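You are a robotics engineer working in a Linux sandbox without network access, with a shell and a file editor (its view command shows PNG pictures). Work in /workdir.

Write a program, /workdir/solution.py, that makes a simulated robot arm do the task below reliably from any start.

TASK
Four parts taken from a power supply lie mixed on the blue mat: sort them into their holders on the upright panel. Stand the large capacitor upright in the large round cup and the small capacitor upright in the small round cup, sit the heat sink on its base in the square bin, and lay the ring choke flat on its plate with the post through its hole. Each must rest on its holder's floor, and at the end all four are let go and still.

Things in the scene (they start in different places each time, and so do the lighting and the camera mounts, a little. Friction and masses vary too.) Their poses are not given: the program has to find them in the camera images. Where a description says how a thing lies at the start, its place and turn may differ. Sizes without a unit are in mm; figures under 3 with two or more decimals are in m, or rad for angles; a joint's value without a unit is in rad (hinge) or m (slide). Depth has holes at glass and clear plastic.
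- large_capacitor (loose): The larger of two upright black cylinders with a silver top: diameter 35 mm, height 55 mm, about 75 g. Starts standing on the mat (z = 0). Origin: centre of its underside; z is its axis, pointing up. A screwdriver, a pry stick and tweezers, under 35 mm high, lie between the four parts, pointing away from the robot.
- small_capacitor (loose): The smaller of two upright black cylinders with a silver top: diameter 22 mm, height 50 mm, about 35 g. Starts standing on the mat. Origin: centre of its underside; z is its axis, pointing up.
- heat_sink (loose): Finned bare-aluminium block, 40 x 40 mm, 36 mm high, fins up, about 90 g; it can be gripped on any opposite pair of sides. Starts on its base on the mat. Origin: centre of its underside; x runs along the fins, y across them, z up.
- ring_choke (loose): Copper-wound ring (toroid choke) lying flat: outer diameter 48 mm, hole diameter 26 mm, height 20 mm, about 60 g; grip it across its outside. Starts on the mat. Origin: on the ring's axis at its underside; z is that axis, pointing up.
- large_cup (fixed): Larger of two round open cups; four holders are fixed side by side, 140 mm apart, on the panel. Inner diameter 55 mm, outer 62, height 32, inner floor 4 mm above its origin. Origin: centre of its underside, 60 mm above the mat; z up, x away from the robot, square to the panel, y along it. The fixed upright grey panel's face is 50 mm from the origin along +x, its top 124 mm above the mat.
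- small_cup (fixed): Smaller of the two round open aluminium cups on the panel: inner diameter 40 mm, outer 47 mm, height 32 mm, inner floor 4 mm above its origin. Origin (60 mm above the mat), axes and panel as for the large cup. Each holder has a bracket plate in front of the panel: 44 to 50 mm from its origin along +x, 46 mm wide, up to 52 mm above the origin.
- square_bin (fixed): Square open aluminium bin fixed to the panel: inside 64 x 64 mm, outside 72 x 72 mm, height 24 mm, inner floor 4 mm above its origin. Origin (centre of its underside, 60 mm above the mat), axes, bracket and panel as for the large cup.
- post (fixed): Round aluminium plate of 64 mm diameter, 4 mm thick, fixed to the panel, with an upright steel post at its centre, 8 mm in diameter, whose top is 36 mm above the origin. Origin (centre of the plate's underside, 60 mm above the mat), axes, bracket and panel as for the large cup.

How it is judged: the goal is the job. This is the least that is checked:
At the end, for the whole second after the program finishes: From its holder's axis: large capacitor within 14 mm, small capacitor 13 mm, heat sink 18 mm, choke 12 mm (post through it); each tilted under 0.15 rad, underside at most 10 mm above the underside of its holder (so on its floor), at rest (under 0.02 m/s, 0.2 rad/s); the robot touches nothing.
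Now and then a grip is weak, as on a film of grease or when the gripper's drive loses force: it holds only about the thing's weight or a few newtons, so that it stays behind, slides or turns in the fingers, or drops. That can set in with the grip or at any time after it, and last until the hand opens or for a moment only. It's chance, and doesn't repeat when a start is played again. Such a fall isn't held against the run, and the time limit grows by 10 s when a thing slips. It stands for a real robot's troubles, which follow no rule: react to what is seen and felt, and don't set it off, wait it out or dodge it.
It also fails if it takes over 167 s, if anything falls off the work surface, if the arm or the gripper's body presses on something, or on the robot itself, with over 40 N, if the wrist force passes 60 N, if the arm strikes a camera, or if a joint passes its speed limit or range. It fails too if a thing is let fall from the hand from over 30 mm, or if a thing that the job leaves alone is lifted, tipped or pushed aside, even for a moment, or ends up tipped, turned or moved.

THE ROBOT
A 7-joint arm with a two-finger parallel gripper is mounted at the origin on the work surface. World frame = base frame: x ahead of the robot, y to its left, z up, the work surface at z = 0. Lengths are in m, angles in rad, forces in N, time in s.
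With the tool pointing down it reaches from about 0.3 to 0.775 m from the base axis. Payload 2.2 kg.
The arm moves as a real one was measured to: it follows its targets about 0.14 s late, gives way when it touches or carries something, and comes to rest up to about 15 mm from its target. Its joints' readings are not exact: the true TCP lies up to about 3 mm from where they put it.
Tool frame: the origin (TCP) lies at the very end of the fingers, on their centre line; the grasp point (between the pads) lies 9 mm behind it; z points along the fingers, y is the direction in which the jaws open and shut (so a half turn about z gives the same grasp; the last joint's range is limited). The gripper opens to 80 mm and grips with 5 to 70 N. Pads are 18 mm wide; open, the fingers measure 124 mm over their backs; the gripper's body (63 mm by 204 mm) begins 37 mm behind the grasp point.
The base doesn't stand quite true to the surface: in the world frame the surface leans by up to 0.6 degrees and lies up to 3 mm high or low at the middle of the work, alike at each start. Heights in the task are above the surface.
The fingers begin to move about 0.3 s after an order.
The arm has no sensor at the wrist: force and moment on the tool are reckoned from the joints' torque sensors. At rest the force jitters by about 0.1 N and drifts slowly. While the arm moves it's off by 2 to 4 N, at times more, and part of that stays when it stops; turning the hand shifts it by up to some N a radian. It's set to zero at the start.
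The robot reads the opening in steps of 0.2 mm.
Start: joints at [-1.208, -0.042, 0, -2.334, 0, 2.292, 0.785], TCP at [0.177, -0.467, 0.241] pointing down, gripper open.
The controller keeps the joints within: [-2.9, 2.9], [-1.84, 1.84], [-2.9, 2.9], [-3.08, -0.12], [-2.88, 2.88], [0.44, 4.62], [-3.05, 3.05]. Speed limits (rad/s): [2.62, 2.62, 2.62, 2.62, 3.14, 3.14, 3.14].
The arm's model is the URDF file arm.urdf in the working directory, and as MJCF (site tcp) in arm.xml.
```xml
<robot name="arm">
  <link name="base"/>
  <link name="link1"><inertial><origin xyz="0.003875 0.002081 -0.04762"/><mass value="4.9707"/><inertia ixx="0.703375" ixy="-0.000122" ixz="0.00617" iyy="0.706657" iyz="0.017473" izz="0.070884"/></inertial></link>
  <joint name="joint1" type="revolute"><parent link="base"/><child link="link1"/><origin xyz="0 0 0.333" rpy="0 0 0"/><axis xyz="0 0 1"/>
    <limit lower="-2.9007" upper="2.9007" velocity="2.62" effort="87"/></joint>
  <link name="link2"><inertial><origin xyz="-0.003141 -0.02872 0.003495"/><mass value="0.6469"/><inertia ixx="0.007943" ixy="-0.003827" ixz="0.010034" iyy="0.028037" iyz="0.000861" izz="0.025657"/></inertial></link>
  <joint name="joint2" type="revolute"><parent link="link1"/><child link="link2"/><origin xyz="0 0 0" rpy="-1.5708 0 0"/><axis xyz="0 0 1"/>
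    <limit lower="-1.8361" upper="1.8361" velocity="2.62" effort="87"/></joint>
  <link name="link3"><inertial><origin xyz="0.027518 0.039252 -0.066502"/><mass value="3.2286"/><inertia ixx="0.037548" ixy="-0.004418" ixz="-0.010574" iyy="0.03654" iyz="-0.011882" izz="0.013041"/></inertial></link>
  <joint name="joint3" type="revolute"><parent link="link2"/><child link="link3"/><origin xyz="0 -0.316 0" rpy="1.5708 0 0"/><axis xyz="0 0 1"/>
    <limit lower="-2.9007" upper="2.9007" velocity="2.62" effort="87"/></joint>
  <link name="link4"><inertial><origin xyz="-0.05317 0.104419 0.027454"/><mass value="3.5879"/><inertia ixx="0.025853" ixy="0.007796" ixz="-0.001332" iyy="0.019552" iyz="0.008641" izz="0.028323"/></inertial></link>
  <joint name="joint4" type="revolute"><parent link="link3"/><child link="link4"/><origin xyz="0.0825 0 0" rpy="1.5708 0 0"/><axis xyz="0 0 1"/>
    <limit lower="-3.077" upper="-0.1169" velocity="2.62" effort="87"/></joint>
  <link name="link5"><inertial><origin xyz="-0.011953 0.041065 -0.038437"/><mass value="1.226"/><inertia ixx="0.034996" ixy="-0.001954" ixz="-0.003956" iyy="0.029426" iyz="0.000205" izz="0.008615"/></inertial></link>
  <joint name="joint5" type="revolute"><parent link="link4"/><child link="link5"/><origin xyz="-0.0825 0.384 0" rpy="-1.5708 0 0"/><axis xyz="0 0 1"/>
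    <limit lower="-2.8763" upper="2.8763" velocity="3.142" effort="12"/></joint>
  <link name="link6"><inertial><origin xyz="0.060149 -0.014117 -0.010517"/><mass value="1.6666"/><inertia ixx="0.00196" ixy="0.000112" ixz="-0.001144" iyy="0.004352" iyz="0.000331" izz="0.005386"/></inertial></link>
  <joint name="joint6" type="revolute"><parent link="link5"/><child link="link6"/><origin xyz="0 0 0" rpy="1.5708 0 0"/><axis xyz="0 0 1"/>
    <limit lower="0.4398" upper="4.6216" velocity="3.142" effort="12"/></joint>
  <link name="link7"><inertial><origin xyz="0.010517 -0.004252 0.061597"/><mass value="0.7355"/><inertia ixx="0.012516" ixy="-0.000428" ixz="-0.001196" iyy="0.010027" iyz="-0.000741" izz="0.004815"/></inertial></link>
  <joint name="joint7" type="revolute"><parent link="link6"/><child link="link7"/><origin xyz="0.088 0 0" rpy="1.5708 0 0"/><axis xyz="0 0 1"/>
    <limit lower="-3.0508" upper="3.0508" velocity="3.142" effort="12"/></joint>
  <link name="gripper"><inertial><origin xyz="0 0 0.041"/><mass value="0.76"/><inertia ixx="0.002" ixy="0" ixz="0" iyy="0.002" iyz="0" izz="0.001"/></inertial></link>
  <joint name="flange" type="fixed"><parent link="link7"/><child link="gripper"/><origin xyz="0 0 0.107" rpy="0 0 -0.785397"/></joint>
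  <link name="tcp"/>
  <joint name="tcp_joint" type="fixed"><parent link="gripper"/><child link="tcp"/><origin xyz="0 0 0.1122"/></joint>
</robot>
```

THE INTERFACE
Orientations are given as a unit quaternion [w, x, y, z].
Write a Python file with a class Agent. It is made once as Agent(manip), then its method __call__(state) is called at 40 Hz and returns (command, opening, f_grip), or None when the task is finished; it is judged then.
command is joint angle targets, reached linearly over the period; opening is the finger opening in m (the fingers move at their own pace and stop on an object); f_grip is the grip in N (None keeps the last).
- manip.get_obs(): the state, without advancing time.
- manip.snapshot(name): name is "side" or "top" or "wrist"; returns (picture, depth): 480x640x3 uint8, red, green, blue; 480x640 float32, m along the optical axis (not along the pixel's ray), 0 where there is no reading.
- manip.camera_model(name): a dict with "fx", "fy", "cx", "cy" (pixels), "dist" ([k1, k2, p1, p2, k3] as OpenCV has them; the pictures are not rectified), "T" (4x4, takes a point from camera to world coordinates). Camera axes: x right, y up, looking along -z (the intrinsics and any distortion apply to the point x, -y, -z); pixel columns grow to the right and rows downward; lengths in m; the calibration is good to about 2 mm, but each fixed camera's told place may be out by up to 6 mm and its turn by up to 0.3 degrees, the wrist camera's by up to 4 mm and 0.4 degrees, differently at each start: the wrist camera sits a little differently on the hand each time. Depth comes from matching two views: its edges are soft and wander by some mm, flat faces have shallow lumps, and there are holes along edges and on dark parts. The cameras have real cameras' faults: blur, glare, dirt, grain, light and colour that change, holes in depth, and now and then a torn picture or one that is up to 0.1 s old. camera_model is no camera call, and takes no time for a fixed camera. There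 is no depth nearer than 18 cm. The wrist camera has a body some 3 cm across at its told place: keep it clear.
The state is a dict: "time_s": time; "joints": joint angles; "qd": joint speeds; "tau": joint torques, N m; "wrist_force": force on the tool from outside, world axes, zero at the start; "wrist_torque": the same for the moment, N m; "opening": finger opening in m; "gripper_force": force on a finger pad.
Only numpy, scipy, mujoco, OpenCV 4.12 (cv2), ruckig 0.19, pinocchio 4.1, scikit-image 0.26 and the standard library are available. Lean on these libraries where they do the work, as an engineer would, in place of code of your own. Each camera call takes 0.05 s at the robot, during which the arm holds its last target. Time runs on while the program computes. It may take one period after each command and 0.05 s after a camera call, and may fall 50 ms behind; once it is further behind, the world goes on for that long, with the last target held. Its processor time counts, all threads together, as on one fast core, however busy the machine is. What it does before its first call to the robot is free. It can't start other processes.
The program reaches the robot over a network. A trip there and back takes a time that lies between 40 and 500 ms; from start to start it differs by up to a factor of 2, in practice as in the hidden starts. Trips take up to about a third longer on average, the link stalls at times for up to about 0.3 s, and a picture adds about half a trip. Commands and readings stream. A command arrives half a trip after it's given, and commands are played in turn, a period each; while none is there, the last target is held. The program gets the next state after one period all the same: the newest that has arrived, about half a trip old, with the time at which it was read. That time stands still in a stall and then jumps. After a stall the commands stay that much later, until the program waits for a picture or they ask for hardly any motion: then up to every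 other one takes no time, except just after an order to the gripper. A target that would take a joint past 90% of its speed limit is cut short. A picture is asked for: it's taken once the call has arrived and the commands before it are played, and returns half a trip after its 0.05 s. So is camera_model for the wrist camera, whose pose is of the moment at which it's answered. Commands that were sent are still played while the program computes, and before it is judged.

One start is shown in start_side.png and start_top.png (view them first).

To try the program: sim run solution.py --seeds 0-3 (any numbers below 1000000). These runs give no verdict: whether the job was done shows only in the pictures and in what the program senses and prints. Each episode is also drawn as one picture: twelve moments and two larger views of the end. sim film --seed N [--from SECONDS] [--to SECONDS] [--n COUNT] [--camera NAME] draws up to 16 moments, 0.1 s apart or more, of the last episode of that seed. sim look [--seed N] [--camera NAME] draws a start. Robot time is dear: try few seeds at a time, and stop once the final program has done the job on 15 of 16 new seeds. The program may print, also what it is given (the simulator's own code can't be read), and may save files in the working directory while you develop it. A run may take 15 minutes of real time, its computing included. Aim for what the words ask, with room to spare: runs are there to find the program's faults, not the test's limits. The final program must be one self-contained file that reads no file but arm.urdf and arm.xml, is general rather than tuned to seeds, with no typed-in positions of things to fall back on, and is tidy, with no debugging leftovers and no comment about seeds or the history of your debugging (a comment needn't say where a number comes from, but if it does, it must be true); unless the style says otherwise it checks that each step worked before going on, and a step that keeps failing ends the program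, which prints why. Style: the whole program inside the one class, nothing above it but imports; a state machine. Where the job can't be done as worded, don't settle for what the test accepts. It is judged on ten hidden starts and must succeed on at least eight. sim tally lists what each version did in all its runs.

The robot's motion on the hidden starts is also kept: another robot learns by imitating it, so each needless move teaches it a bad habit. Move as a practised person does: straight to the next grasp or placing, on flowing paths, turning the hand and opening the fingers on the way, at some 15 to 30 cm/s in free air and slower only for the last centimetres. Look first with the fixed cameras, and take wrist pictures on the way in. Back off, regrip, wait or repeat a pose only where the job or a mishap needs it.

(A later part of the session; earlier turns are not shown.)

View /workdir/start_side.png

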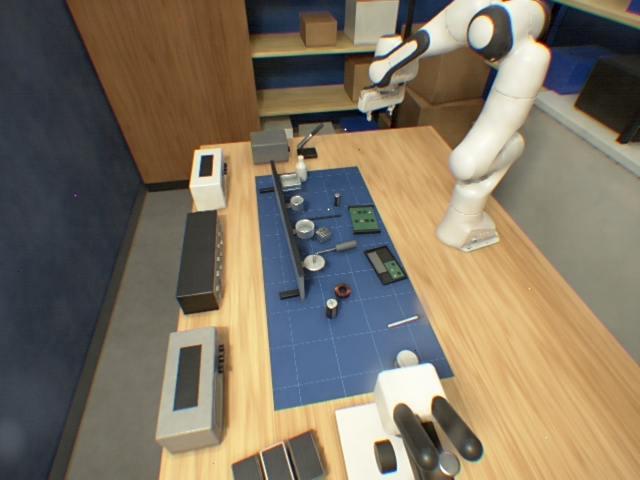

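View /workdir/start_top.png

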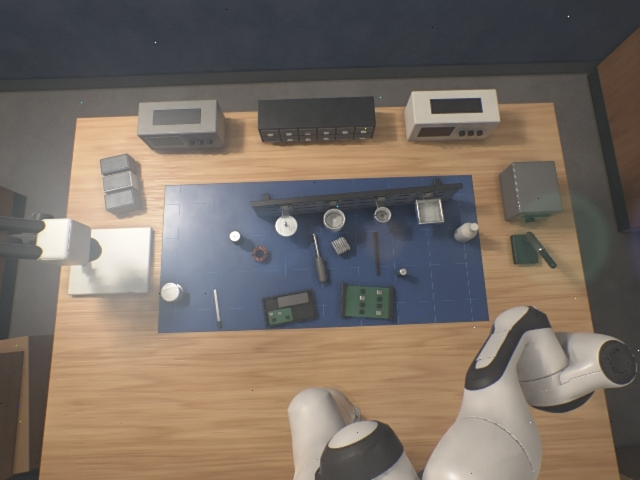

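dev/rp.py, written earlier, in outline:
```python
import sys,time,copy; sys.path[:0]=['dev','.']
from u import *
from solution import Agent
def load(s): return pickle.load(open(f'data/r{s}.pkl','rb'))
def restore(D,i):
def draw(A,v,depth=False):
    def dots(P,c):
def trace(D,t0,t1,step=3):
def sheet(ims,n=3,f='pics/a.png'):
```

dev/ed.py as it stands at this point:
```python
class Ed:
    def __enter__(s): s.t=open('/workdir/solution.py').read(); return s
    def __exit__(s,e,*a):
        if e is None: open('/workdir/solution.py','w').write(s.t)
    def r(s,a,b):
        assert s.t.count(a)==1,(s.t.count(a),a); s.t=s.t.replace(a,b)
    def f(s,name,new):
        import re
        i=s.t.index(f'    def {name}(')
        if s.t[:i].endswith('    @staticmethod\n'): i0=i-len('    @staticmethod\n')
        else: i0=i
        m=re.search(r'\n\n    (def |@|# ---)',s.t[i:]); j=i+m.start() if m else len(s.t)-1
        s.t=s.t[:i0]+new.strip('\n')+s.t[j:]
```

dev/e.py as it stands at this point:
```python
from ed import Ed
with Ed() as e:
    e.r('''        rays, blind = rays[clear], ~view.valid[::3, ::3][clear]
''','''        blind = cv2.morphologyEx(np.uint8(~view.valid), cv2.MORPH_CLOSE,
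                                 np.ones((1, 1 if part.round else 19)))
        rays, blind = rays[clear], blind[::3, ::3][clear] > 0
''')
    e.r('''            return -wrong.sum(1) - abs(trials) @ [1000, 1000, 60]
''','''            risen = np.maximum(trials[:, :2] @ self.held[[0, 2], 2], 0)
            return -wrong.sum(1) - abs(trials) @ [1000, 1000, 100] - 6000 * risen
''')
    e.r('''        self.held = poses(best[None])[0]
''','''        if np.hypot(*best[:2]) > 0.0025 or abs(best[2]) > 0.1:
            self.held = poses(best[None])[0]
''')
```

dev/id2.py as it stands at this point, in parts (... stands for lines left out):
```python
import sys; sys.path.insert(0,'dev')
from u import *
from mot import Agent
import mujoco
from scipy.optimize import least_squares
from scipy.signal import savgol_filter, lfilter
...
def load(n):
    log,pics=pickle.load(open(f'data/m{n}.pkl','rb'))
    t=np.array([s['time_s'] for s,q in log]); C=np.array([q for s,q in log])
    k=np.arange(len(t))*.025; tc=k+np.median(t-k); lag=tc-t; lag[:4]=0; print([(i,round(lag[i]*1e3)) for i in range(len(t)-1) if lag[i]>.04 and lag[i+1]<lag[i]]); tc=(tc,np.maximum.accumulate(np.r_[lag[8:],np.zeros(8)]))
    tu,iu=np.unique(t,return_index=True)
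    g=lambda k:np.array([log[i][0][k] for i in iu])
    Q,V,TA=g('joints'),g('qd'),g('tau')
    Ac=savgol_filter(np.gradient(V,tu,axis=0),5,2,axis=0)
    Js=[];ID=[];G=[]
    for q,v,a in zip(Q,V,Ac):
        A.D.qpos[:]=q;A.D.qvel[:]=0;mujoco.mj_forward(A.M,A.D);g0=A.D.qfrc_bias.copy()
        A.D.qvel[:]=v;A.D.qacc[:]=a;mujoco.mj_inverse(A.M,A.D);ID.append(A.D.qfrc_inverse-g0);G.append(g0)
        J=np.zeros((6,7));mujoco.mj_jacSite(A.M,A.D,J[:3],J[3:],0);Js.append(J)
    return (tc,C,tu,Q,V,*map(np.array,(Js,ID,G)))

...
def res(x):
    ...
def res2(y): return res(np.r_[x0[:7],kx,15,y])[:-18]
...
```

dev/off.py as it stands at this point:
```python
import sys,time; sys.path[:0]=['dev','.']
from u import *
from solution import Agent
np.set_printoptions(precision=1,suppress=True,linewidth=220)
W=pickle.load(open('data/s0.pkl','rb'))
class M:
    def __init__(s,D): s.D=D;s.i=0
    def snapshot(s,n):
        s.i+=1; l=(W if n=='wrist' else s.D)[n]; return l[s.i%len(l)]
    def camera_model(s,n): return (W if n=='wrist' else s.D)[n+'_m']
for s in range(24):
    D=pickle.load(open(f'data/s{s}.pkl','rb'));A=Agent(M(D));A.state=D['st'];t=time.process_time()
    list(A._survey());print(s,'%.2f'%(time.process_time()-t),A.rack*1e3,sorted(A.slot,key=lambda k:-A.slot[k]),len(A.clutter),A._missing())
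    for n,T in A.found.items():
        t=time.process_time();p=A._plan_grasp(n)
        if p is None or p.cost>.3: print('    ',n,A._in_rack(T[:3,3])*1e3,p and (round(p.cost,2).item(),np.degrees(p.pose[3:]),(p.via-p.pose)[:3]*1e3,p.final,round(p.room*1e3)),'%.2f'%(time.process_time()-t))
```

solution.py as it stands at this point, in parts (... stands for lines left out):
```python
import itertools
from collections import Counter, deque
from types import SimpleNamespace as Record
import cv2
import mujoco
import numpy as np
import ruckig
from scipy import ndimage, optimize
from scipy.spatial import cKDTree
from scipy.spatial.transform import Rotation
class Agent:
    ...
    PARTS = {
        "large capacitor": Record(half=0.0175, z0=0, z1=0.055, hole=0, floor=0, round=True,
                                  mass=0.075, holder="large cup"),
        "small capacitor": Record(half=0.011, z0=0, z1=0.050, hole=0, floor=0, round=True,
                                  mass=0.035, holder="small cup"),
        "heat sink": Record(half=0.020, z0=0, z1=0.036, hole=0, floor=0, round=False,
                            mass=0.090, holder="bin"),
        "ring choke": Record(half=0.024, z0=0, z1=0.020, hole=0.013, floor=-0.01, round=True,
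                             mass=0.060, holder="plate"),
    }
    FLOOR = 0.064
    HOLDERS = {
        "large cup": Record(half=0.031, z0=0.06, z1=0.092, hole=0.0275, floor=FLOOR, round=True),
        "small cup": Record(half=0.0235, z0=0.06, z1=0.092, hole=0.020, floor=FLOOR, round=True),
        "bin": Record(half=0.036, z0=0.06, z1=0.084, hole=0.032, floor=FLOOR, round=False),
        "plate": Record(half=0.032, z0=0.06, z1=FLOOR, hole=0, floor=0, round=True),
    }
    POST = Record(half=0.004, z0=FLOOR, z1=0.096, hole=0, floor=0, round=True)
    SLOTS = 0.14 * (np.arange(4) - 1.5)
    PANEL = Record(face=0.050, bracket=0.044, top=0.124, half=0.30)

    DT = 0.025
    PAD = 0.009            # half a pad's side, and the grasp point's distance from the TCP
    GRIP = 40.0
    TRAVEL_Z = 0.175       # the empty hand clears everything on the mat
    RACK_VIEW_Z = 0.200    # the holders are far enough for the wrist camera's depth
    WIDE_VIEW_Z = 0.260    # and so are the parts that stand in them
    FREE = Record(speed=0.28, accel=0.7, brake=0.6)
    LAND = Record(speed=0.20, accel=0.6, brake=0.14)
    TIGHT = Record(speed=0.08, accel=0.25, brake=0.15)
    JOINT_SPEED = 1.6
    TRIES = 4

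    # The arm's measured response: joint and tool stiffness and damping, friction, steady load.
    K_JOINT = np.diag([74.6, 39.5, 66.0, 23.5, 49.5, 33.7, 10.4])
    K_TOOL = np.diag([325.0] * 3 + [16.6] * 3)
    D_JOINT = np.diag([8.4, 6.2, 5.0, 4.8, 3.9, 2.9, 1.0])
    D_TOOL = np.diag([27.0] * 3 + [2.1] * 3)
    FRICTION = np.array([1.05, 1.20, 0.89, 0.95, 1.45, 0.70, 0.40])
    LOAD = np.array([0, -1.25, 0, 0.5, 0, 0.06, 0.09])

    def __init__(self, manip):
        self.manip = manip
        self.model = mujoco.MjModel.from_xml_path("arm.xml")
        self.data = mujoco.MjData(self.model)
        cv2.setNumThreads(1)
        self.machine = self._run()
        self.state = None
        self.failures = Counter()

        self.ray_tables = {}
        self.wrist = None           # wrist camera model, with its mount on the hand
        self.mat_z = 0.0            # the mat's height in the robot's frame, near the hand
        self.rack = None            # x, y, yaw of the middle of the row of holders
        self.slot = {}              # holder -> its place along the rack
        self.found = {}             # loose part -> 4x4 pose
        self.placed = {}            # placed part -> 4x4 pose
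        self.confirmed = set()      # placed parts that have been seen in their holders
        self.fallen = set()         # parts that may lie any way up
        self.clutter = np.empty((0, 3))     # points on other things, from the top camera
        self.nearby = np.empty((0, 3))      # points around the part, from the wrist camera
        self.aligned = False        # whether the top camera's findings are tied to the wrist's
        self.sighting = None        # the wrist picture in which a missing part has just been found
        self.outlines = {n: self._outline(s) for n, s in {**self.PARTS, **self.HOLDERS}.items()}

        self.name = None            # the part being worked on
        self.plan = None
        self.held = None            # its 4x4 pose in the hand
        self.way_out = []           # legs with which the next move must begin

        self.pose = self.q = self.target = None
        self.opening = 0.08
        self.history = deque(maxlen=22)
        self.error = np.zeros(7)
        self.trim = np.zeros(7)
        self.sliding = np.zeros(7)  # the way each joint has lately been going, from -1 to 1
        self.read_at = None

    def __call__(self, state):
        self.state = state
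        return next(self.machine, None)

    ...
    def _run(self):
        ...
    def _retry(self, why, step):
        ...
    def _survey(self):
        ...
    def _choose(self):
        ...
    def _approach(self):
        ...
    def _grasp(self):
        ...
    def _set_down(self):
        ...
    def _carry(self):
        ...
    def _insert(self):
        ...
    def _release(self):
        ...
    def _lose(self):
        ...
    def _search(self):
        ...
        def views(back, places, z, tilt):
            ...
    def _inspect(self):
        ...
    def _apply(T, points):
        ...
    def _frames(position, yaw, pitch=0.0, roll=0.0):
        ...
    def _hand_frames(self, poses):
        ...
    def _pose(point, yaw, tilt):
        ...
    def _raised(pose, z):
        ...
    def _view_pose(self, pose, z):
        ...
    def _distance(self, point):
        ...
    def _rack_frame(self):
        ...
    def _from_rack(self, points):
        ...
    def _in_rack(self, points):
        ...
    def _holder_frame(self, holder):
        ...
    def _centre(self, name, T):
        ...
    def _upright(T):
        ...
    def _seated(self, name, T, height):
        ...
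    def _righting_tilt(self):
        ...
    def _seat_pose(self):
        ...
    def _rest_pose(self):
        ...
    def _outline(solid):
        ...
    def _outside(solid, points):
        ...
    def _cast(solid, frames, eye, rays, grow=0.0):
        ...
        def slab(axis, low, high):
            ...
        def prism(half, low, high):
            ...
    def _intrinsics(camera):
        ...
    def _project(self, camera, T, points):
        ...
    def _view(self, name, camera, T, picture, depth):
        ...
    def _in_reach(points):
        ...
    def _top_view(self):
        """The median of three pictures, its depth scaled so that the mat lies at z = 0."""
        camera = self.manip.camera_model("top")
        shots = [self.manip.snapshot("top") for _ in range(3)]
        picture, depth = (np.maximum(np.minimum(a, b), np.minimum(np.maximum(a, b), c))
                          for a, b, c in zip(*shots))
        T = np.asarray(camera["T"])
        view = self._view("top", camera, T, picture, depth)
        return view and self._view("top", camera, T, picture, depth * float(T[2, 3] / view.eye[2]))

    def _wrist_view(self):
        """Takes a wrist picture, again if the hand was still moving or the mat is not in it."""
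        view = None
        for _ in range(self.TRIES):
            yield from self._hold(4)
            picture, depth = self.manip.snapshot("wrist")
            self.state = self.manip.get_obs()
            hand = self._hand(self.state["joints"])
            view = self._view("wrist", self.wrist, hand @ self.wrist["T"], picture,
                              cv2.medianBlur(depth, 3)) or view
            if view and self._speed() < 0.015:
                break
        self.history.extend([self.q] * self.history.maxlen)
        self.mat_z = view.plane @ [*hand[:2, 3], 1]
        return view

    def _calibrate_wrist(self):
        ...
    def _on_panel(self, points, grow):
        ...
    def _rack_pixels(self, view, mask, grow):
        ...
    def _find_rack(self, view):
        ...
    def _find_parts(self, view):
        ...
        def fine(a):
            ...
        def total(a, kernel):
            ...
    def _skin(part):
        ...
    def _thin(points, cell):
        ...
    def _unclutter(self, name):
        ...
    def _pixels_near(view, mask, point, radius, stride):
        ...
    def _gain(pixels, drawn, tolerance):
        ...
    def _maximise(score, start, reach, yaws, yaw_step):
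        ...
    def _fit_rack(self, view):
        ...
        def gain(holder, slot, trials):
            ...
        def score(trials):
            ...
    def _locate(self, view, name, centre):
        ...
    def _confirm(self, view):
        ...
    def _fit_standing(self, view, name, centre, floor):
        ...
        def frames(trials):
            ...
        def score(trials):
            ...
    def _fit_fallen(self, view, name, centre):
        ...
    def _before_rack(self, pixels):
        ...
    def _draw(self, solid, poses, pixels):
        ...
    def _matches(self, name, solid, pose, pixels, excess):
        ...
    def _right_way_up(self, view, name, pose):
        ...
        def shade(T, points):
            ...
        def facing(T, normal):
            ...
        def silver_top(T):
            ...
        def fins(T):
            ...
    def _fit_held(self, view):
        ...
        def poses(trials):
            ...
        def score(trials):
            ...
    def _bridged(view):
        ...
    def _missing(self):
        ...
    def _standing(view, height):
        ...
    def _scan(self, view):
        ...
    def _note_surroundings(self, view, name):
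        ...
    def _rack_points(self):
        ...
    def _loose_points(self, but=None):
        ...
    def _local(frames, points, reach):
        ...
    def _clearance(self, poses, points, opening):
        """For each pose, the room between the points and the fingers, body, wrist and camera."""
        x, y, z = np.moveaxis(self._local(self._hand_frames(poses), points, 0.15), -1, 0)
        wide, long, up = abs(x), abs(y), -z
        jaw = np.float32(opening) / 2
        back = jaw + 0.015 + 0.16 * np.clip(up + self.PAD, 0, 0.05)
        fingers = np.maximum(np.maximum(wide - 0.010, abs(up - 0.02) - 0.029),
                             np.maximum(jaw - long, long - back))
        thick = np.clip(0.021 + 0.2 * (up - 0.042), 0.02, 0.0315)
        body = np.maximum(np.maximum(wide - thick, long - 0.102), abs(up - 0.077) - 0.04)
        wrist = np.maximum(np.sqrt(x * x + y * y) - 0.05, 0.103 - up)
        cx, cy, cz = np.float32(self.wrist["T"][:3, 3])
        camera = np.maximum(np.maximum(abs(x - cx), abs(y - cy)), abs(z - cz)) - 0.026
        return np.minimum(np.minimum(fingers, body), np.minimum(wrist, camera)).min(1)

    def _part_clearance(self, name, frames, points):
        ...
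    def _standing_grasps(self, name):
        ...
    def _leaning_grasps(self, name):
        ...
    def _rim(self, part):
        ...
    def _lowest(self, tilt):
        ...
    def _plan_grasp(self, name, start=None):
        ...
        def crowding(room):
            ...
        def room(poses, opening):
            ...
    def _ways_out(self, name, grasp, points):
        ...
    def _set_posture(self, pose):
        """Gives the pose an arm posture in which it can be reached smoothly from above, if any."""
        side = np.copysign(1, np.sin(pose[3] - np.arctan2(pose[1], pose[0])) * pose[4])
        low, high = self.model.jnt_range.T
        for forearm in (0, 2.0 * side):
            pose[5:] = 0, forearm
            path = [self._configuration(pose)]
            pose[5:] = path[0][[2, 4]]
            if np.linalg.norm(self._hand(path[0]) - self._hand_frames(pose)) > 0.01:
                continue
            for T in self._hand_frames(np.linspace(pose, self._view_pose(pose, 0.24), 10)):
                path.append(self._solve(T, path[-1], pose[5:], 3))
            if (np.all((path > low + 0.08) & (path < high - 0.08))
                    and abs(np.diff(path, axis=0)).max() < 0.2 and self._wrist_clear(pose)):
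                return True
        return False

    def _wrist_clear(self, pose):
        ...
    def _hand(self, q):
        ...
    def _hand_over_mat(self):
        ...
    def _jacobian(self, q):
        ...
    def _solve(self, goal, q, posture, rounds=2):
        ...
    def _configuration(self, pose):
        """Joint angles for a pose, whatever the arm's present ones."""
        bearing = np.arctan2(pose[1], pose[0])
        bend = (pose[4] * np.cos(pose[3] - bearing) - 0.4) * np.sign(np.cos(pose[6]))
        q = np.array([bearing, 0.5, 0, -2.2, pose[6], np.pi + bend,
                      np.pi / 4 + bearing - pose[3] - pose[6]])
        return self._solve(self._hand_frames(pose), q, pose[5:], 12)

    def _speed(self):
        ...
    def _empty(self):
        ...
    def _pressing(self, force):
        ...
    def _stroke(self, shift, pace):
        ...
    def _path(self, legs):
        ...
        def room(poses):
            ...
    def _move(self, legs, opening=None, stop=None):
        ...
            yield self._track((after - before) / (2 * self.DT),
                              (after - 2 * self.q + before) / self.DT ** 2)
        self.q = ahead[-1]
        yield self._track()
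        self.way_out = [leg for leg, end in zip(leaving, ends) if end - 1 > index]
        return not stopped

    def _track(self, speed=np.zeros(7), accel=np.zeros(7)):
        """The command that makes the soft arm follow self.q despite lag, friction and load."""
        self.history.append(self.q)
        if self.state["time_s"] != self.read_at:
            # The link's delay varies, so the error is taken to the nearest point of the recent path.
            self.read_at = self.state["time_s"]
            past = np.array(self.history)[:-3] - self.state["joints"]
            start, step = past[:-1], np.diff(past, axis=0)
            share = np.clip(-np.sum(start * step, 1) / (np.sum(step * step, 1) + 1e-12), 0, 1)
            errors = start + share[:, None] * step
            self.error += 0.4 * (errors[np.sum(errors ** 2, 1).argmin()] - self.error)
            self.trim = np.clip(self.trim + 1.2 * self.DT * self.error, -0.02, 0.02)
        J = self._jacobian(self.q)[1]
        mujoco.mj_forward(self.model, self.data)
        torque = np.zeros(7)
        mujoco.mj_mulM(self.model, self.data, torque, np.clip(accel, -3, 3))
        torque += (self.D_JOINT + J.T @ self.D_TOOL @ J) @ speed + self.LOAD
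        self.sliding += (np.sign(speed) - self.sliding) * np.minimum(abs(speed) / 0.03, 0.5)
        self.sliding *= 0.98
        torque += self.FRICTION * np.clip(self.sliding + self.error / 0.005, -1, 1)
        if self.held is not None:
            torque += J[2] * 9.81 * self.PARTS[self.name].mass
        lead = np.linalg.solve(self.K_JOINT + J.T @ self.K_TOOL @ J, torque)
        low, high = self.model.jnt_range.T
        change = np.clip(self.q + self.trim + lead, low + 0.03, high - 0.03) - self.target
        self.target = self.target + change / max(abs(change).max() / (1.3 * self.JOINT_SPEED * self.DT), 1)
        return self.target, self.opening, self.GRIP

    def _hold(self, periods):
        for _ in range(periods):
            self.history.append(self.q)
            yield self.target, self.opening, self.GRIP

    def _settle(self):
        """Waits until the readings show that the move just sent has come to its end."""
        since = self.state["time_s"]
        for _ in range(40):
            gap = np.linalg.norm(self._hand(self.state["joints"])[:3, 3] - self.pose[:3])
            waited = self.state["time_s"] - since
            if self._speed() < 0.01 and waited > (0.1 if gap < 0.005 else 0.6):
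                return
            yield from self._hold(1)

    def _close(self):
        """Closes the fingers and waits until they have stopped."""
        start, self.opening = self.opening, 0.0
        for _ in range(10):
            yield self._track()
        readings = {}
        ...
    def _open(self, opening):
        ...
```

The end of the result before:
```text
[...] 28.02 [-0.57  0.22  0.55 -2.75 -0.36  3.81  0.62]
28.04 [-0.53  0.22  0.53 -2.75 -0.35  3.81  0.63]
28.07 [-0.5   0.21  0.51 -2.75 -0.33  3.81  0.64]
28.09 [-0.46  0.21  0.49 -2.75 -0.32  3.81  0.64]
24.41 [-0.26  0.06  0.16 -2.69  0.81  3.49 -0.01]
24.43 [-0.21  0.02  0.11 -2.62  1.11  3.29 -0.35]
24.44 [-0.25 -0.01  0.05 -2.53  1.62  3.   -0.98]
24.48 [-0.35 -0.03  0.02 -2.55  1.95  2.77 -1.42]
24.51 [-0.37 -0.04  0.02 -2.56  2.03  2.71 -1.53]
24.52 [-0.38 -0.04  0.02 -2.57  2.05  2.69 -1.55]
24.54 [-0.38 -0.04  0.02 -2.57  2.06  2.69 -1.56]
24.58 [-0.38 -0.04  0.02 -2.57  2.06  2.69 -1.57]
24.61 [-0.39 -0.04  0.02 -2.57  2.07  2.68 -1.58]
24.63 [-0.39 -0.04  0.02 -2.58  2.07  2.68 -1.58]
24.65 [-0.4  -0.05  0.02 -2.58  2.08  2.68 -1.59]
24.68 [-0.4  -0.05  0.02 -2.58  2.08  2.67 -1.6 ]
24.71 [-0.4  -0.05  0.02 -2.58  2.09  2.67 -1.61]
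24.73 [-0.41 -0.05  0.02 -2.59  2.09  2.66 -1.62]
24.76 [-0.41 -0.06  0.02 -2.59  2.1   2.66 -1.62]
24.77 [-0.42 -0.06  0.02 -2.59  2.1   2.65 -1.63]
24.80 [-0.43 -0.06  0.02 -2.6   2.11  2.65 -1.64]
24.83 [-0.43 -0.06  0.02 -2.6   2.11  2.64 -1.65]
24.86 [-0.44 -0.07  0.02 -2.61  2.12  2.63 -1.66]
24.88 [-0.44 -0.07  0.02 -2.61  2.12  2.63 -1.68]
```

```bash
cd /workdir; cat > dev/id5.py <<'E'
from rp import *
import mujoco
from scipy.optimize import least_squares
from scipy.signal import savgol_filter
np.set_printoptions(precision=3);A=Agent(None)
def prep(log):
    t=np.array([l[0]['time_s'] for l in log]);C=np.array([l[1] for l in log]);iu=np.unique(t,return_index=True)[1]
    g=lambda k:np.array([log[i][0][k] for i in iu]);Q,V=g('joints'),g('qd');tu=t[iu]
    from scipy.ndimage import median_filter
    o=t-np.arange(len(t))*.025;idx=iu+np.clip((o-median_filter(o,15))[iu]*40,-12,1)
    Ac=savgol_filter(np.gradient(V,tu,axis=0),5,2,axis=0);Js=[];ID=[];G=[];ok=[]
    for i,q,v,a in zip(iu,Q,V,Ac):
        A.data.qvel[:]=0;T,J=A._jacobian(q);mujoco.mj_forward(A.model,A.data);g0=A.data.qfrc_bias.copy()
        A.data.qvel[:]=v;A.data.qacc[:]=a;mujoco.mj_inverse(A.model,A.data);st=log[i][0]
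        ID.append(A.data.qfrc_inverse-g0+J[2]*.65*(st['gripper_force']>5));G.append(g0);Js.append((J,np.vstack([np.cross(J[3:].T,T[:3,2]).T,J[3:]*0])))
        ok.append(i>26 and abs(o[max(i-26,0):i+1]-o[i]).max()<.06 and abs(v).max()<1.2 and not(len(log[i])>3 and log[i][3] in('_insert','_release','_set_down') and T[2,3]<.12) and not(st['gripper_force']>0 and T[2,3]<.055))
    Js=np.array(Js);ok=np.array(ok);return C,idx[ok],Q[ok],V[ok],Js[ok],np.array(ID)[ok],np.array(G)[ok]
DS=[prep(pickle.load(open(f'data/m{n}.pkl','rb'))[0]) for n in (0,6,7)]+[prep(load(s)['log']) for s in (0,5,1,11,13,19)]
def r1(x,D,dl):
    kq,kx,dq,dx,fc,off,gs,fg=x[:7],np.repeat(x[7:9],3),x[9:16],np.repeat(x[16:18],3),x[18:25],x[25:32],x[32:39],x[39:46]
    C,idx,Q,V,Js,ID,G=D;J=Js[:,0]+x[46]*Js[:,1]
    E=np.stack([np.interp(idx-dl,np.arange(len(C)),C[:,j]) for j in range(7)],1)-Q
    w=kx*(J@E[...,None])[...,0]-dx*(J@V[...,None])[...,0]
    r=kq*E-dq*V+(w[:,None]@J)[:,0]-ID-off-gs*G;f=fc+fg*abs(G)
    return np.where(abs(V)>.012,r-f*np.sign(V),r-np.clip(r,-f,f))/(kq+kx@J**2)**.5*10
def dp(x,D):
    g=np.arange(2,22,1/3); c=np.stack([np.log1p((r1(x,D,d)**2).sum(1)/.1) for d in g],1);acc=c[0].copy();bk=[]
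    for r in c[1:]:
        bk.append(np.where(acc<acc.min()+4,np.arange(len(g)),acc.argmin()));acc=np.minimum(acc,acc.min()+4)+r
    i=acc.argmin();o=[i]
    for b in bk[::-1]: i=b[i];o.append(i)
    return g[o[::-1]]
x0=np.r_[np.diag(A.K_JOINT),325,16.6,np.diag(A.D_JOINT),27,2.1,A.FRICTION,A.LOAD,np.zeros(15)];x=x0.copy()
for it in range(5):
  dls=[dp(x,D) for D in DS]
  res=lambda x:np.concatenate([r1(x,D,d).ravel() for D,d in zip(DS,dls)]+[(x[:18]/x0[:18]-1)*np.r_[[12]*9,[4]*9],x[32:46]*100])
  x=least_squares(res,x,x_scale=np.abs(x0)+.1,loss='soft_l1',f_scale=.2,max_nfev=8).x
  print(res(x)[:-32].reshape(-1,7).std(0))
print(x[:9],x[9:18],x[18:25],x[25:32],x[32:39],x[39:46],x[46],sep='\n');np.save('data/x.npy',x)
for D,d in zip(DS,dls): print(np.percentile(d,[5,25,50,75,95]),r1(x,D,d).mean(0))
E
time OMP_NUM_THREADS=4 python dev/id5.py
```

```text
[0.277 0.252 0.206 0.182 0.137 0.091 0.137]
[0.248 0.215 0.189 0.177 0.125 0.065 0.127]
[0.248 0.206 0.19  0.172 0.118 0.06  0.124]
[0.248 0.203 0.189 0.168 0.115 0.057 0.122]
[0.239 0.202 0.183 0.173 0.114 0.055 0.119]
[ 42.88   36.403  52.997  26.196  37.57   25.824  10.53  403.372  16.993]
[ 5.064  6.902  5.744  5.761  3.038  2.184  0.996 33.749  2.151]
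[1.01  1.638 0.857 0.89  1.177 0.523 0.426]
[ 0.069 -0.607 -0.    -0.486  0.005 -0.022  0.086]
[-0.     0.026  0.033  0.055  0.052  0.052 -0.   ]
[ 0.     0.001  0.001  0.     0.     0.001 -0.   ]
-0.100235118392408
[8.    8.    8.333 9.667 9.667] [-0.004  0.004 -0.011 -0.012  0.    -0.003 -0.018]
[13.333 13.667 13.667 15.667 15.667] [-0.005 -0.147  0.004  0.02   0.006 -0.019 -0.015]
[ 8.  8.  8. 15. 15.] [-0.008 -0.14   0.005  0.037  0.008  0.005 -0.011]
[ 8.     8.333  8.333  8.667 15.333] [ 0.016 -0.022 -0.012  0.018  0.001  0.005 -0.001]
[7.667 7.667 8.    8.    9.   ] [ 0.058  0.015  0.044 -0.048 -0.012  0.001 -0.03 ]
[5.333 5.333 5.333 5.667 7.333] [-0.038  0.12   0.026 -0.002 -0.005 -0.01   0.015]
[ 7.333  7.667  8.     8.667 12.333] [-0.023  0.083 -0.029 -0.014 -0.001 -0.004  0.013]
[ 8.     8.     8.333  8.333 12.   ] [-0.003  0.013 -0.006 -0.022  0.003  0.008  0.013]
[ 6.     6.     6.333  6.333 10.   ] [ 0.03   0.029  0.01   0.01  -0.002  0.01  -0.003]

real	0m9.150s
user	0m24.181s
sys	0m0.454s
```

```bash
cd /workdir; python - <<'E'
s=open('dev/id5.py').read()
s=s.replace("-off-gs*G","-off-gs[0]*10*J[:,2]-gs[1]*G").replace("x[32:46]*100","x[32:46]*np.r_[1,10,[1000]*12]")
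s=s.replace("x0=np.r_[np.diag(A.K_JOINT),325,16.6,np.diag(A.D_JOINT),27,2.1,A.FRICTION,A.LOAD,np.zeros(15)]","x0=np.r_[40,30,50,25,35,25,10,400,15,4,6,5,5,3,2,1,37,2,1,1.5,.85,.9,1.1,.5,.4,np.zeros(7),.25,np.zeros(13),-.103]").replace("range(5)","range(8)")
open('dev/id5.py','w').write(s)
E
python dev/id5.py | tail -17
```

```text
[0.242 0.12  0.188 0.169 0.113 0.074 0.123]
[ 39.202  31.671  53.134  24.919  34.656  24.148   9.821 402.464  16.069]
[ 4.686  6.277  5.805  5.591  2.804  2.09   0.951 35.447  2.134]
[0.967 1.555 0.858 0.845 1.1   0.493 0.397]
[ 0.093 -0.225  0.027 -0.362  0.024 -0.125  0.08 ]
[ 0.277 -0.01  -0.     0.    -0.     0.     0.   ]
[-0.    -0.     0.     0.001  0.    -0.    -0.   ]
-0.10510050300503389
[8.    8.    8.    9.333 9.667] [ 0.02   0.001 -0.001  0.005  0.     0.009 -0.012]
[13.333 13.333 13.667 15.333 15.667] [-0.03  -0.083  0.006  0.031  0.014 -0.011 -0.   ]
[ 7.667  8.     8.    14.667 15.   ] [-0.002 -0.067  0.016  0.042  0.01  -0.011 -0.014]
[ 7.667  8.     8.333  8.333 15.   ] [ 0.033 -0.019 -0.015  0.019  0.004  0.012 -0.008]
[7.333 7.667 7.667 7.667 8.667] [ 0.06   0.012  0.049 -0.031 -0.013  0.006 -0.029]
[5.    5.333 5.333 5.333 7.333] [-0.036  0.028 -0.011 -0.026  0.003 -0.029  0.01 ]
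[ 7.333  7.667  7.667  8.333 12.   ] [-0.035  0.021 -0.026 -0.013 -0.01   0.01   0.007]
[ 7.667  8.     8.     8.333 11.667] [-0.004  0.025 -0.006 -0.034  0.     0.023  0.015]
[ 5.667  6.     6.     6.333 10.   ] [ 0.03   0.011  0.017  0.013 -0.007 -0.009  0.001]
```

```bash
cd /workdir; cat > dev/e.py <<'E'
from ed import Ed
with Ed() as e:
    a=e.t.index("    # The arm's measured response");b=e.t.index("    def __init__")
    e.t=e.t[:a]+'''    # The arm's measured response: stiffness and damping at the joints and at the flange, joint
    # friction, and the torques and the mass that its controller does not make up for.
    K_JOINT = np.diag([39.2, 31.7, 53.1, 24.9, 34.7, 24.1, 9.8])
    K_FLANGE = np.diag([402.0] * 3 + [16.0] * 3)
    D_JOINT = np.diag([4.7, 6.3, 5.8, 5.6, 2.8, 2.1, 1.0])
    D_FLANGE = np.diag([35.4] * 3 + [2.1] * 3)
    FRICTION = np.array([0.97, 1.55, 0.86, 0.85, 1.10, 0.49, 0.40])
    LOAD = np.array([0.09, 0.12, 0.03, -0.55, 0.02, -0.15, 0.08])
    LOAD_MASS = 0.28

'''+e.t[b:]
    e.r('''        self.history = deque(maxlen=22)
''','''        self.history = deque(maxlen=48)     # the joint angles asked for in the last periods
        self.trip = 0.0             # the link's round trip
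        self.silence = 0            # periods since the last new reading
        self.backlog = 0            # periods by which stalls may have delayed the commands
''')
    e.r("        self.read_at = None\n","")
    e.r('''        self.state = state
        return next''','''        stale = self.state is not None and state["time_s"] == self.state["time_s"]
        self.silence = self.silence + 1 if stale else 0
        self.backlog = max(self.backlog, self.silence)
        self.state = state
        return next''')
    e.r('''        shots = [self.manip.snapshot("top") for _ in range(3)]
''','''        shots, times = [], [self.manip.get_obs()["time_s"]]
        for _ in range(3):
            shots.append(self.manip.snapshot("top"))
            times.append(self.manip.get_obs()["time_s"])
        self.trip = (np.median(np.diff(times)) - 0.05) / 1.5
''')
    e.r('''        self.mat_z = view.plane''','''        self.backlog = 0
        self.mat_z = view.plane''')
    e.f('_jacobian','''
    def _jacobian(self, q, back=0.0):
        """The hand's pose, and the Jacobian of a point that far behind the grasp point."""
        T, J = self._hand(q), np.zeros((6, 7))
        mujoco.mj_jac(self.model, self.data, J[:3], J[3:], T[:3, 3] - back * T[:3, 2],
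                      self.model.body("gripper").id)
        return T, J
''')
    e.f('_track','''
    def _track(self, speed=np.zeros(7), accel=np.zeros(7)):
        """The command that makes the soft arm follow self.q despite lag, friction and load."""
        self.history.append(self.q)
        if not self.silence:
            # The link's delay varies, so the error is taken to the nearest point of the stretch
            # of path that the reading can belong to.
            delay = round(self.trip / self.DT)
            past = np.array(self.history)[::-1][delay:delay + 6 + self.backlog] - self.state["joints"]
            start, step = past[:-1], np.diff(past, axis=0)
            share = np.clip(-np.sum(start * step, 1) / (np.sum(step * step, 1) + 1e-12), 0, 1)
            errors = start + share[:, None] * step
            self.error += 0.5 * (errors[np.sum(errors ** 2, 1).argmin()] - self.error)
            self.trim = np.clip(self.trim + self.DT * np.clip(self.error, -0.01, 0.01), -0.015, 0.015)
        self.sliding += (np.sign(speed) - self.sliding) * np.minimum(abs(speed) / 0.03, 0.5)
        self.sliding *= 0.98
        nudge = (1 - abs(self.sliding)) * np.clip(self.error / 0.004, -1, 1)
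        mass = self.LOAD_MASS + (0 if self.held is None else self.PARTS[self.name].mass)

        J = self._jacobian(self.q, self.FLANGE)[1]
        mujoco.mj_forward(self.model, self.data)
        torque = np.zeros(7)
        mujoco.mj_mulM(self.model, self.data, torque, np.clip(accel, -3, 3))
        torque += (self.D_JOINT + J.T @ self.D_FLANGE @ J) @ speed
        torque += self.FRICTION * (self.sliding + nudge) + self.LOAD + 9.81 * mass * J[2]
        lead = np.linalg.solve(self.K_JOINT + J.T @ self.K_FLANGE @ J, torque)
        low, high = self.model.jnt_range.T
        change = np.clip(self.q + self.trim + lead, low + 0.03, high - 0.03) - self.target
        self.target = self.target + change / max(abs(change).max() / (1.3 * self.JOINT_SPEED * self.DT), 1)
        return self.target, self.opening, self.GRIP
''')
    e.r("    GRIP = 40.0\n","    FLANGE = 0.103         # from the grasp point back to the flange\n    GRIP = 40.0\n")
    e.r("0.103 - up","self.FLANGE - up")
    e.r("JOINT_SPEED = 1.6","JOINT_SPEED = 1.4")
    e.f('_solve','''
    def _solve(self, goal, q, posture, rounds=2, damping=10.0):
        """Inverse kinematics from a nearby q, with joints 3 and 5 drawn to a posture.

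        A sideways lean of the hand is singular in places, so high above the mat it may give.
        """
        high = np.clip((goal[2, 3] - 0.05) / 0.14, 0, 1)
        weight = np.repeat([0.0005, 0.008 + 0.22 * high ** 2], 3) ** -2.0
        stiffness = 1 + 14 * high ** 4
        inertia = np.diag([0.02, 0.02, stiffness + damping, 0.02, stiffness + damping, 0.02, 0.02])
        for _ in range(rounds):
            T, J = self._jacobian(q)
            error = np.r_[goal[:3, 3] - T[:3, 3], cv2.Rodrigues(goal[:3, :3] @ T[:3, :3].T)[0][:, 0]]
            pull = J.T @ (weight * error)
            pull[[2, 4]] += stiffness * (posture - q[[2, 4]])
            step = np.linalg.solve(J.T * weight @ J + inertia, pull)
            q = q + step / max(abs(step).max() / 0.4, 1)
        return q
''')
    e.r("q, pose[5:], 12)","q, pose[5:], 12, 1.0)")
    e.r("pose[5:], 3))","pose[5:], 3, 2.0))")
    e.f('_settle','''
    def _settle(self):
        """Waits until the readings show that the move just sent has come to its end."""
        for _ in range(round(self.trip / self.DT) + 3):
            yield self._track()
        for period in range(40):
            gap = np.linalg.norm(self._hand(self.state["joints"])[:3, 3] - self.pose[:3])
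            if not self.silence and self._speed() < 0.01 and (gap < 0.005 or period > self.backlog + 4):
                return
            yield self._track()
''')
E
python dev/e.py; cat > dev/loc.py <<'E'
from rp import *
import mujoco,io,contextlib
from collections import deque
from multiprocessing import Pool
W=pickle.load(open('data/s0.pkl','rb'))
class M:
    def __init__(s,D): s.D=D;s.i=0
    def snapshot(s,n):
        s.i+=1; l=(W if n=='wrist' else s.D)[n]; return l[s.i%len(l)]
    def camera_model(s,n): return (W if n=='wrist' else s.D)[n+'_m']
    def get_obs(s): return dict(time_s=s.i*.23)
class B(Agent):
    def _wrist_view(s):
        yield from s._hold(14); s.backlog=0; s.flush=True; return 1
    def _fit_rack(s,v): return True
    def _approach(s): s.keep=s.found[s.name]; return (yield from super()._approach())
    def _locate(s,v,n,c):
        T=s.keep;T[2,3]-=s._apply(T,s.outlines[n])[:,2].min();s.found[n]=T; return True
    _note_surroundings=_scan=_fit_held=lambda *a:None
    def _confirm(s,v): s.confirmed=set(s.placed)
def run(k):
    rg=np.random.default_rng(k);D=pickle.load(open(f'data/s{k%24}.pkl','rb'));A=B(M(D));A.state=D['st'];list(A._survey());A.flush=False
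    def go():
        step=A._choose
        while step: A.cur=step.__name__;step=yield from step();ends.append((A.cur,(A._hand(d.qpos)[:3,3]-A.pose[:3])*1e3,A.plan,A.name))
    A.machine=go();ends=[];tag=''
    if k>=24:
        n=list(A.PARTS)[rg.integers(4)];A.found={}
        while 1:
            if k<1000: T=A._frames(A._from_rack([rg.uniform(-.085,0),rg.uniform(-.3,.3),0]),rg.uniform(0,1.57))
            else:
                n=list(A.PARTS)[rg.integers(3)];T=A._frames(A._from_rack([rg.uniform(-.2,-.03),rg.uniform(-.3,.3),0]),rg.uniform(-3.14,3.14),np.pi/2*(1+(n=='heat sink' and rg.random()<.3)));T[2,3]-=A._apply(T,A.outlines[n])[:,2].min()
            if .36<T[0,3]<.61 and A._part_clearance(n,T[None],A.clutter)[0]>.015: break
        A.found={n:T};A.placed={m:A._holder_frame(p.holder)@A._frames([0,0,.064],0) for m,p in A.PARTS.items() if m!=n};tag=f'{n} {A._in_rack(T[:3,3])*1e3} {T[:3,2] if k>=1000 else ""}'
    m=mujoco.MjModel.from_xml_path('arm.xml');m.opt.gravity[:]=0;m.opt.timestep=.0025;m.dof_frictionloss[:]=A.FRICTION*rg.uniform(.85,1.15,7);m.dof_solimp[:,:2]=.999;d=mujoco.MjData(m);d.qpos[:]=A.q
    off=A.LOAD+rg.normal(0,.1,7)*A.FRICTION;Z=Agent(None);cq=deque([(A.q,.08)]*4);sq=deque(maxlen=4);prev=A.q;op=.08;oq=deque([.08]*12,maxlen=12);stall=0;vmax=0;vr=0;rm=1;lq=A.q;rk=A._rack_points();roll=0;lim=9
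    out=io.StringIO()
    with contextlib.redirect_stdout(out):
      for i in range(6000):
        sq.append(dict(time_s=i*.025,joints=d.qpos.copy(),qd=d.qvel.copy(),opening=op,wrist_force=np.zeros(3),gripper_force=40))
        if not stall and rg.random()<.005: stall=rg.integers(2,10)
        if not stall or i==0: st=sq[0]
        r=A(st)
        if r is None: break
        vr=max(vr,abs(A.q-lq).max()*40);lq=A.q;cq.append(r[:2])
        if A.flush:
            while len(cq)>5: cq.popleft()
            A.flush=False
        if stall: stall-=1;c=prev
        else: c,o=cq.popleft();oq.append(o)
        op+=np.clip(max(oq[0],A.plan.width if A.plan and oq[0]==0 else 0)-op,-.0025,.0025)
        T,J=Z._jacobian(d.qpos,.103);K=A.K_JOINT+J.T@A.K_FLANGE@J;Dm=A.D_JOINT+J.T@A.D_FLANGE@J;ld=off+9.81*J[2]*(.28+.06*(A.held is not None))
        for j in range(10): d.qfrc_applied[:]=K@(prev+(c-prev)*(j+1)/10-d.qpos)-Dm@d.qvel-ld;mujoco.mj_step(m,d)
        prev=c;vmax=max(vmax,(abs(d.qvel)/([2.62]*4+[3.14]*3)).max());lim=min(lim,(d.qpos-m.jnt_range[:,0]).min(),(m.jnt_range[:,1]-d.qpos).min())
        if i%3==0: Z.wrist=A.wrist;Z._hand_frames=lambda p:p;rm=min(rm,Z._clearance(T[None],np.vstack([rk,A.clutter]),op)[0])
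        if A.cur=='_release' and A.name in A.placed: roll=max(roll,np.arccos(A.placed[A.name][2,2]))
    E=np.array([e for c,e,*_ in ends if c in('_grasp','_insert')]).reshape(-1,3)
    pl=[f'{np.degrees(p.pose[3:]).round()} r{p.room*1e3:.0f}'+'R'*(not p.final) for c,e,p,n in ends if c=='_grasp' and (k>=24 or p.pose[4]>.3)]
    return f"{k} {tag} t{i*.025:.0f} vref {vr:.1f} v {vmax:.2f} lim {lim:.2f} room {rm*1e3:.0f} lean {np.degrees(roll):.0f} err {abs(E).max(0,initial=0)} {' '.join(pl)} {'' if 'All four' in out.getvalue() else out.getvalue().splitlines()[-1:]}",E
if __name__=='__main__':
    R=Pool(4).map(run,eval(sys.argv[1]))
    for t,_ in R: print(t)
    E=np.vstack([e for _,e in R]);print(E.mean(0),E.std(0))
E
export OMP_NUM_THREADS=1; time python dev/loc.py 'range(10,80)'
```

```text
10  t40 vref 1.5 v 0.46 lim 0.14 room -0 lean 0 err [0.6 1.  1.1] [ 15.  40.  15. -23.] r28 
11  t41 vref 9.7 v 0.73 lim 0.12 room -0 lean 0 err [0.8 2.2 1.6] [-45.  40. -51.  11.] r11 ['Giving up: cannot find the small capacitor.']
12  t41 vref 1.2 v 0.39 lim 0.68 room 0 lean 0 err [0.4 0.7 1. ]  
13  t48 vref 1.5 v 0.46 lim 0.16 room 2 lean 0 err [1.4 1.9 2.6] [-30.  50.  -6.  16.] r3 [-3. 50.  1. -4.] r8R 
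14  t46 vref 1.2 v 0.43 lim 0.60 room -0 lean 0 err [1.3 1.  2.6]  
15  t38 vref 0.9 v 0.35 lim 0.44 room 1 lean 0 err [0.4 1.1 1.7]  
16  t39 vref 1.4 v 0.48 lim 0.24 room -0 lean 0 err [0.9 1.6 2.3] [-12.  40.  -8.  11.] r11 
17  t40 vref 0.9 v 0.32 lim 0.66 room -0 lean 0 err [0.7 2.1 3. ]  
18  t42 vref 1.5 v 0.60 lim 0.19 room 1 lean 0 err [1.2 0.7 2.8] [ 15.  50.  14. -37.] r13 
19  t40 vref 1.0 v 0.37 lim 0.16 room 1 lean 0 err [0.7 1.2 1. ]  ['Giving up: cannot find the ring choke.']
20  t39 vref 1.2 v 0.39 lim 0.43 room -1 lean 0 err [0.7 1.2 0.9]  
21  t42 vref 1.5 v 0.45 lim 0.45 room 2 lean 0 err [0.7 2.  2.9]  
22  t40 vref 1.5 v 0.52 lim 0.19 room 0 lean 0 err [0.9 2.4 2.7] [15. 50. -2.  6.] r13 
23  t41 vref 1.6 v 0.54 lim 0.47 room 1 lean 0 err [0.3 0.7 2.1]  
24 small capacitor [-50.6  44.8   0. ]  t12 vref 1.5 v 0.45 lim 0.25 room 1 lean 0 err [0.7 1.  0.5] [ -6.  28. -11.   4.] r15 
25 heat sink [ -85. -170.    0.]  t11 vref 1.9 v 0.61 lim 0.37 room 0 lean 0 err [0.2 0.3 0.8] [33. 15. 24.  2.] r9 
26 ring choke [-15.9  29.    0. ]  t14 vref 1.5 v 0.46 lim 0.05 room -2 lean 0 err [0.9 0.2 0.6] [-25.  50.  -7.  20.] r-0 
27 large capacitor [ -58.3 -227.3    0. ]  t11 vref 1.2 v 0.38 lim 0.64 room 2 lean 0 err [0.4 0.4 0.8] [ 1. 15.  9.  4.] r17 
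28 heat sink [ -80.7 -102.4    0. ]  t13 vref 1.0 v 0.33 lim 0.39 room 0 lean 0 err [0.3 0.4 1.1] [-11.  15.  -4.  -1.] r18 
29 ring choke [-42.   11.5   0. ]  t12 vref 1.5 v 0.45 lim 0.14 room 2 lean 0 err [0.8 0.8 1.9] [-3. 40. -6.  7.] r15 
30 large capacitor [ -48.5 -244.6    0. ]  t11 vref 1.2 v 0.37 lim 0.57 room 2 lean 0 err [0.7 0.5 0.7] [ 8. 15. 11.  4.] r12 
31 heat sink [-79.2 103.6   0. ]  t14 vref 1.5 v 0.48 lim 0.02 room -0 lean 0 err [0.8 0.3 1.8] [ 43.  50.  39. -27.] r14 
32 ring choke [-36.4 -73.7   0. ]  t12 vref 1.5 v 0.47 lim 0.01 room 3 lean 0 err [1.5 0.7 0.9] [  3.  50.   2. -10.] r10 
33 ring choke [-36.7 244.9   0. ]  t14 vref 1.5 v 0.45 lim 0.01 room 2 lean 0 err [1.2 0.5 0.5] [ 3. 50. -9. 18.] r12 
34 large capacitor [ -10.9 -154.4    0. ]  t19 vref 1.5 v 0.50 lim 0.13 room 3 lean 0 err [2.7 0.3 3. ] [ -4.  50.   5. -13.] r1R [-4. 15.  8.  0.] r14 
35 large capacitor [-46. 261.   0.]  t13 vref 1.5 v 0.46 lim 0.22 room 1 lean 0 err [0.4 0.4 1.3] [-45.  15. -17. -12.] r18 
36 small capacitor [-57.1 -54.9   0. ]  t11 vref 1.2 v 0.37 lim 0.46 room -0 lean 0 err [0.2 1.9 0.5] [-4. 15.  0.  0.] r16 
37 large capacitor [ -28.8 -258.6    0. ]  t12 vref 1.5 v 0.47 lim 0.69 room 0 lean 0 err [0.3 0.9 0.2] [47. 28. 26. 19.] r13 
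38 large capacitor [-63.8 132.2   0. ]  t12 vref 1.2 v 0.37 lim 0.32 room 0 lean 0 err [0.3 0.2 0.2] [14. 15.  3.  1.] r16 
39 ring choke [ -39.2 -218.5    0. ]  t13 vref 1.5 v 0.47 lim 0.13 room 2 lean 0 err [1.1 0.3 1.1] [ -5.  50.   5. -13.] r12 
40 heat sink [-26.1 265.2   0. ]  t14 vref 1.5 v 0.46 lim 0.01 room 2 lean 0 err [1.1 0.7 1.4] [ 5. 50. -6. 14.] r12 
41 heat sink [ -19.7 -224.4    0. ]  t19 vref 1.5 v 0.45 lim 0.26 room -0 lean 0 err [1.1 0.6 0.4] [-16.  50.   5. -10.] r8R [-16.  15.   5.   1.] r21 
42 large capacitor [-47.7 215.2   0. ]  t14 vref 1.7 v 0.68 lim 0.01 room 1 lean 0 err [0.8 2.1 1.1] [ -5.  40. -41.  12.] r15 
43 heat sink [ -81.3 -288.     0. ]  t13 vref 0.7 v 0.27 lim 0.64 room 1 lean 0 err [0.3 0.9 0.4] [-15.   0.  -0.  -0.] r12 
44 heat sink [-63.1 -56.5   0. ]  t12 vref 1.5 v 0.47 lim 0.05 room 1 lean 0 err [0.5 0.4 0.7] [-3. 40. -3.  4.] r19 
45 ring choke [-40.1 158.2   0. ]  t14 vref 1.6 v 0.64 lim 0.11 room 3 lean 0 err [1.7 1.3 1.2] [ -5.  28. -26.   2.] r12 
46 heat sink [ -78.4 -136.5    0. ]  t12 vref 1.5 v 0.53 lim 0.02 room 0 lean 0 err [0.9 0.4 0.8] [-34.  50. -16.  36.] r10 
47 large capacitor [-20.9 -20.9   0. ]  t19 vref 1.5 v 0.46 lim 0.04 room 2 lean 0 err [1.7 0.9 1.1] [-5. 50. -4. 11.] r8R [-5. 15. -6. -0.] r28 
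48 large capacitor [-34.4   8.3   0. ]  t13 vref 1.5 v 0.46 lim 0.04 room -0 lean 0 err [1.2 1.2 2. ] [ 4. 60.  1. -6.] r8 
49 large capacitor [-34.6 -64.8   0. ]  t19 vref 1.5 v 0.54 lim 0.01 room -0 lean 0 err [1.9 0.3 2. ] [-5. 50. -4. 13.] r8R [ 5. 15. -1.  0.] r14 
50 ring choke [-14.1  28.7   0. ]  t16 vref 1.5 v 0.46 lim 0.14 room -2 lean 0 err [0.7 0.6 0.6] [  5.  60.   1. 157.] r0 
51 small capacitor [ -58.9 -147.1    0. ]  t12 vref 1.2 v 0.38 lim 0.55 room 3 lean 0 err [0.5 0.5 2.5] [ 1. 15.  8.  2.] r16 
52 ring choke [ -83.7 -153.7    0. ]  t12 vref 1.4 v 0.45 lim 0.11 room 1 lean 0 err [0.7 0.1 0.4] [-6. 40.  2. -4.] r17 
53 ring choke [-76.1  99.9   0. ]  t13 vref 1.5 v 0.45 lim 0.17 room 2 lean 0 err [1.2 0.4 2.3] [ 7. 28. -6.  2.] r17 
54 small capacitor [ -40.9 -252.2    0. ]  t11 vref 1.7 v 0.68 lim 0.50 room 1 lean 0 err [0.2 0.8 0.8] [18. 28. 32. -0.] r17 
55 ring choke [-56.2  61.2   0. ]  t13 vref 1.5 v 0.45 lim 0.02 room -2 lean 0 err [1.  0.7 1.1] [ 7. 50. -0.  0.] r18 
56 small capacitor [-83.6 288.5   0. ]  t14 vref 0.9 v 0.37 lim 0.16 room 2 lean 0 err [0.8 3.3 1.7] [ 3.  0. -0. -0.] r11 
57 large capacitor [-45.2 204.7   0. ]  t14 vref 1.5 v 0.46 lim 0.02 room -0 lean 0 err [1.6 0.1 1.3] [ 3. 50. -6. 13.] r9 
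58 heat sink [ -10.2 -154.1    0. ]  t4 vref 0.6 v 0.24 lim 0.35 room 92 lean 0 err [0. 0. 0.]  ['Giving up: there is no room to grasp the heat sink, 5 times.']
59 ring choke [ -14.8 -229.8    0. ]  t15 vref 16.1 v 0.75 lim 0.25 room -2 lean 0 err [0.8 1.3 2.1] [25. 60. 58. -8.] r14 
60 large capacitor [ -82.7 -267.2    0. ]  t12 vref 0.7 v 0.28 lim 0.72 room 1 lean 0 err [0.6 0.9 0.5] [-4.  0. -0. -0.] r17 
61 small capacitor [-19.4 102.7   0. ]  t19 vref 1.5 v 0.53 lim 0.02 room 3 lean 0 err [1.9 0.4 2.6] [-3. 50. -3.  9.] r7R [-3. 28. -7.  5.] r19 
62 small capacitor [-21.4 168.4   0. ]  t13 vref 1.5 v 0.46 lim 0.01 room 1 lean 0 err [1.3 0.3 1.7] [14. 60.  0. -4.] r5 
63 small capacitor [  -0.7 -182.     0. ]  t22 vref 1.5 v 0.47 lim 0.17 room 2 lean 0 err [2.3 2.7 1.6] [  5.  60.  -0. 154.] r6R [-55.   0.  -0.  -0.] r15 
64 heat sink [ -40.5 -260.6    0. ]  t11 vref 1.3 v 0.43 lim 0.74 room -0 lean 0 err [0.2 0.7 0.5] [29. 15. 14.  9.] r8 
65 large capacitor [-41.  -75.1   0. ]  t12 vref 1.5 v 0.46 lim 0.22 room -1 lean 0 err [1.6 0.6 1.8] [-2. 40.  7. -9.] r10 
66 ring choke [ -26.1 -256.2    0. ]  t14 vref 9.2 v 0.74 lim 0.21 room 3 lean 0 err [1.  0.7 2.8] [45. 50. 56. -0.] r14 
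67 ring choke [-34.2 -41.2   0. ]  t12 vref 1.5 v 0.47 lim 0.02 room 2 lean 0 err [1.2 0.  0.2] [-5. 50. -2.  9.] r12 
68 small capacitor [-12.9 104.1   0. ]  t20 vref 1.5 v 0.45 lim 0.01 room 0 lean 0 err [1.6 0.4 0.3] [  0.  50. -11.  23.] r3R [  0.  15. -11.  -2.] r15 
69 large capacitor [-40.2 219.    0. ]  t13 vref 1.5 v 0.67 lim 0.03 room 1 lean 0 err [0.7 1.5 1. ] [ -5.  40. -41.   7.] r14 
70 heat sink [ -23.5 -106.7    0. ]  t13 vref 1.5 v 0.46 lim 0.08 room -0 lean 0 err [1.2 0.6 0.6] [-3. 50.  0. -1.] r8 
71 ring choke [-40.2 156.6   0. ]  t14 vref 1.6 v 0.63 lim 0.05 room 1 lean 0 err [0.4 0.7 0.4] [ -5.  40. -29.  14.] r15 
72 ring choke [ -84.4 -161.1    0. ]  t12 vref 1.5 v 0.45 lim 0.30 room 2 lean 0 err [0.3 0.4 0.1] [-16.  28.   1.  -0.] r16 
73 ring choke [ -59.2 -138.9    0. ]  t13 vref 1.5 v 0.61 lim 0.07 room 2 lean 0 err [0.6 0.8 0.7] [ 15.  40.  13. -19.] r15 
74 large capacitor [-40.7 105.8   0. ]  t12 vref 1.5 v 0.46 lim 0.09 room -0 lean 0 err [2.4 0.  0.7] [-5. 40. -2.  3.] r10 
75 heat sink [-72.   98.6   0. ]  t14 vref 19.2 v 0.74 lim 0.11 room 3 lean 0 err [1.6 0.8 1.9] [62. 50. 56. -6.] r11 
76 heat sink [ -78.4 -114.7    0. ]  t12 vref 1.1 v 0.34 lim 0.40 room 1 lean 0 err [0.6 0.4 0.6] [-39.  15. -18.  -4.] r11 
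77 large capacitor [ -38.2 -153.7    0. ]  t13 vref 1.5 v 0.47 lim 0.20 room -0 lean 0 err [1.  0.5 0.5] [-13.  50.  -1.   2.] r7 
78 heat sink [-53.4  41.8   0. ]  t19 vref 1.5 v 0.57 lim 0.01 room 1 lean 0 err [1.6 0.1 0.5] [-11.  50. -16.  30.] r18R [34. 15. 12.  0.] r13 
79 large capacitor [-78.9 253.8   0. ]  t13 vref 1.2 v 0.37 lim 0.23 room -3 lean 0 err [0.1 0.1 3.9] [ -3.  15. -11.  -5.] r23 
[-0.4 -0.   0.5] [0.6 0.7 1. ]

real	0m13.583s
user	0m49.508s
sys	0m0.680s
```

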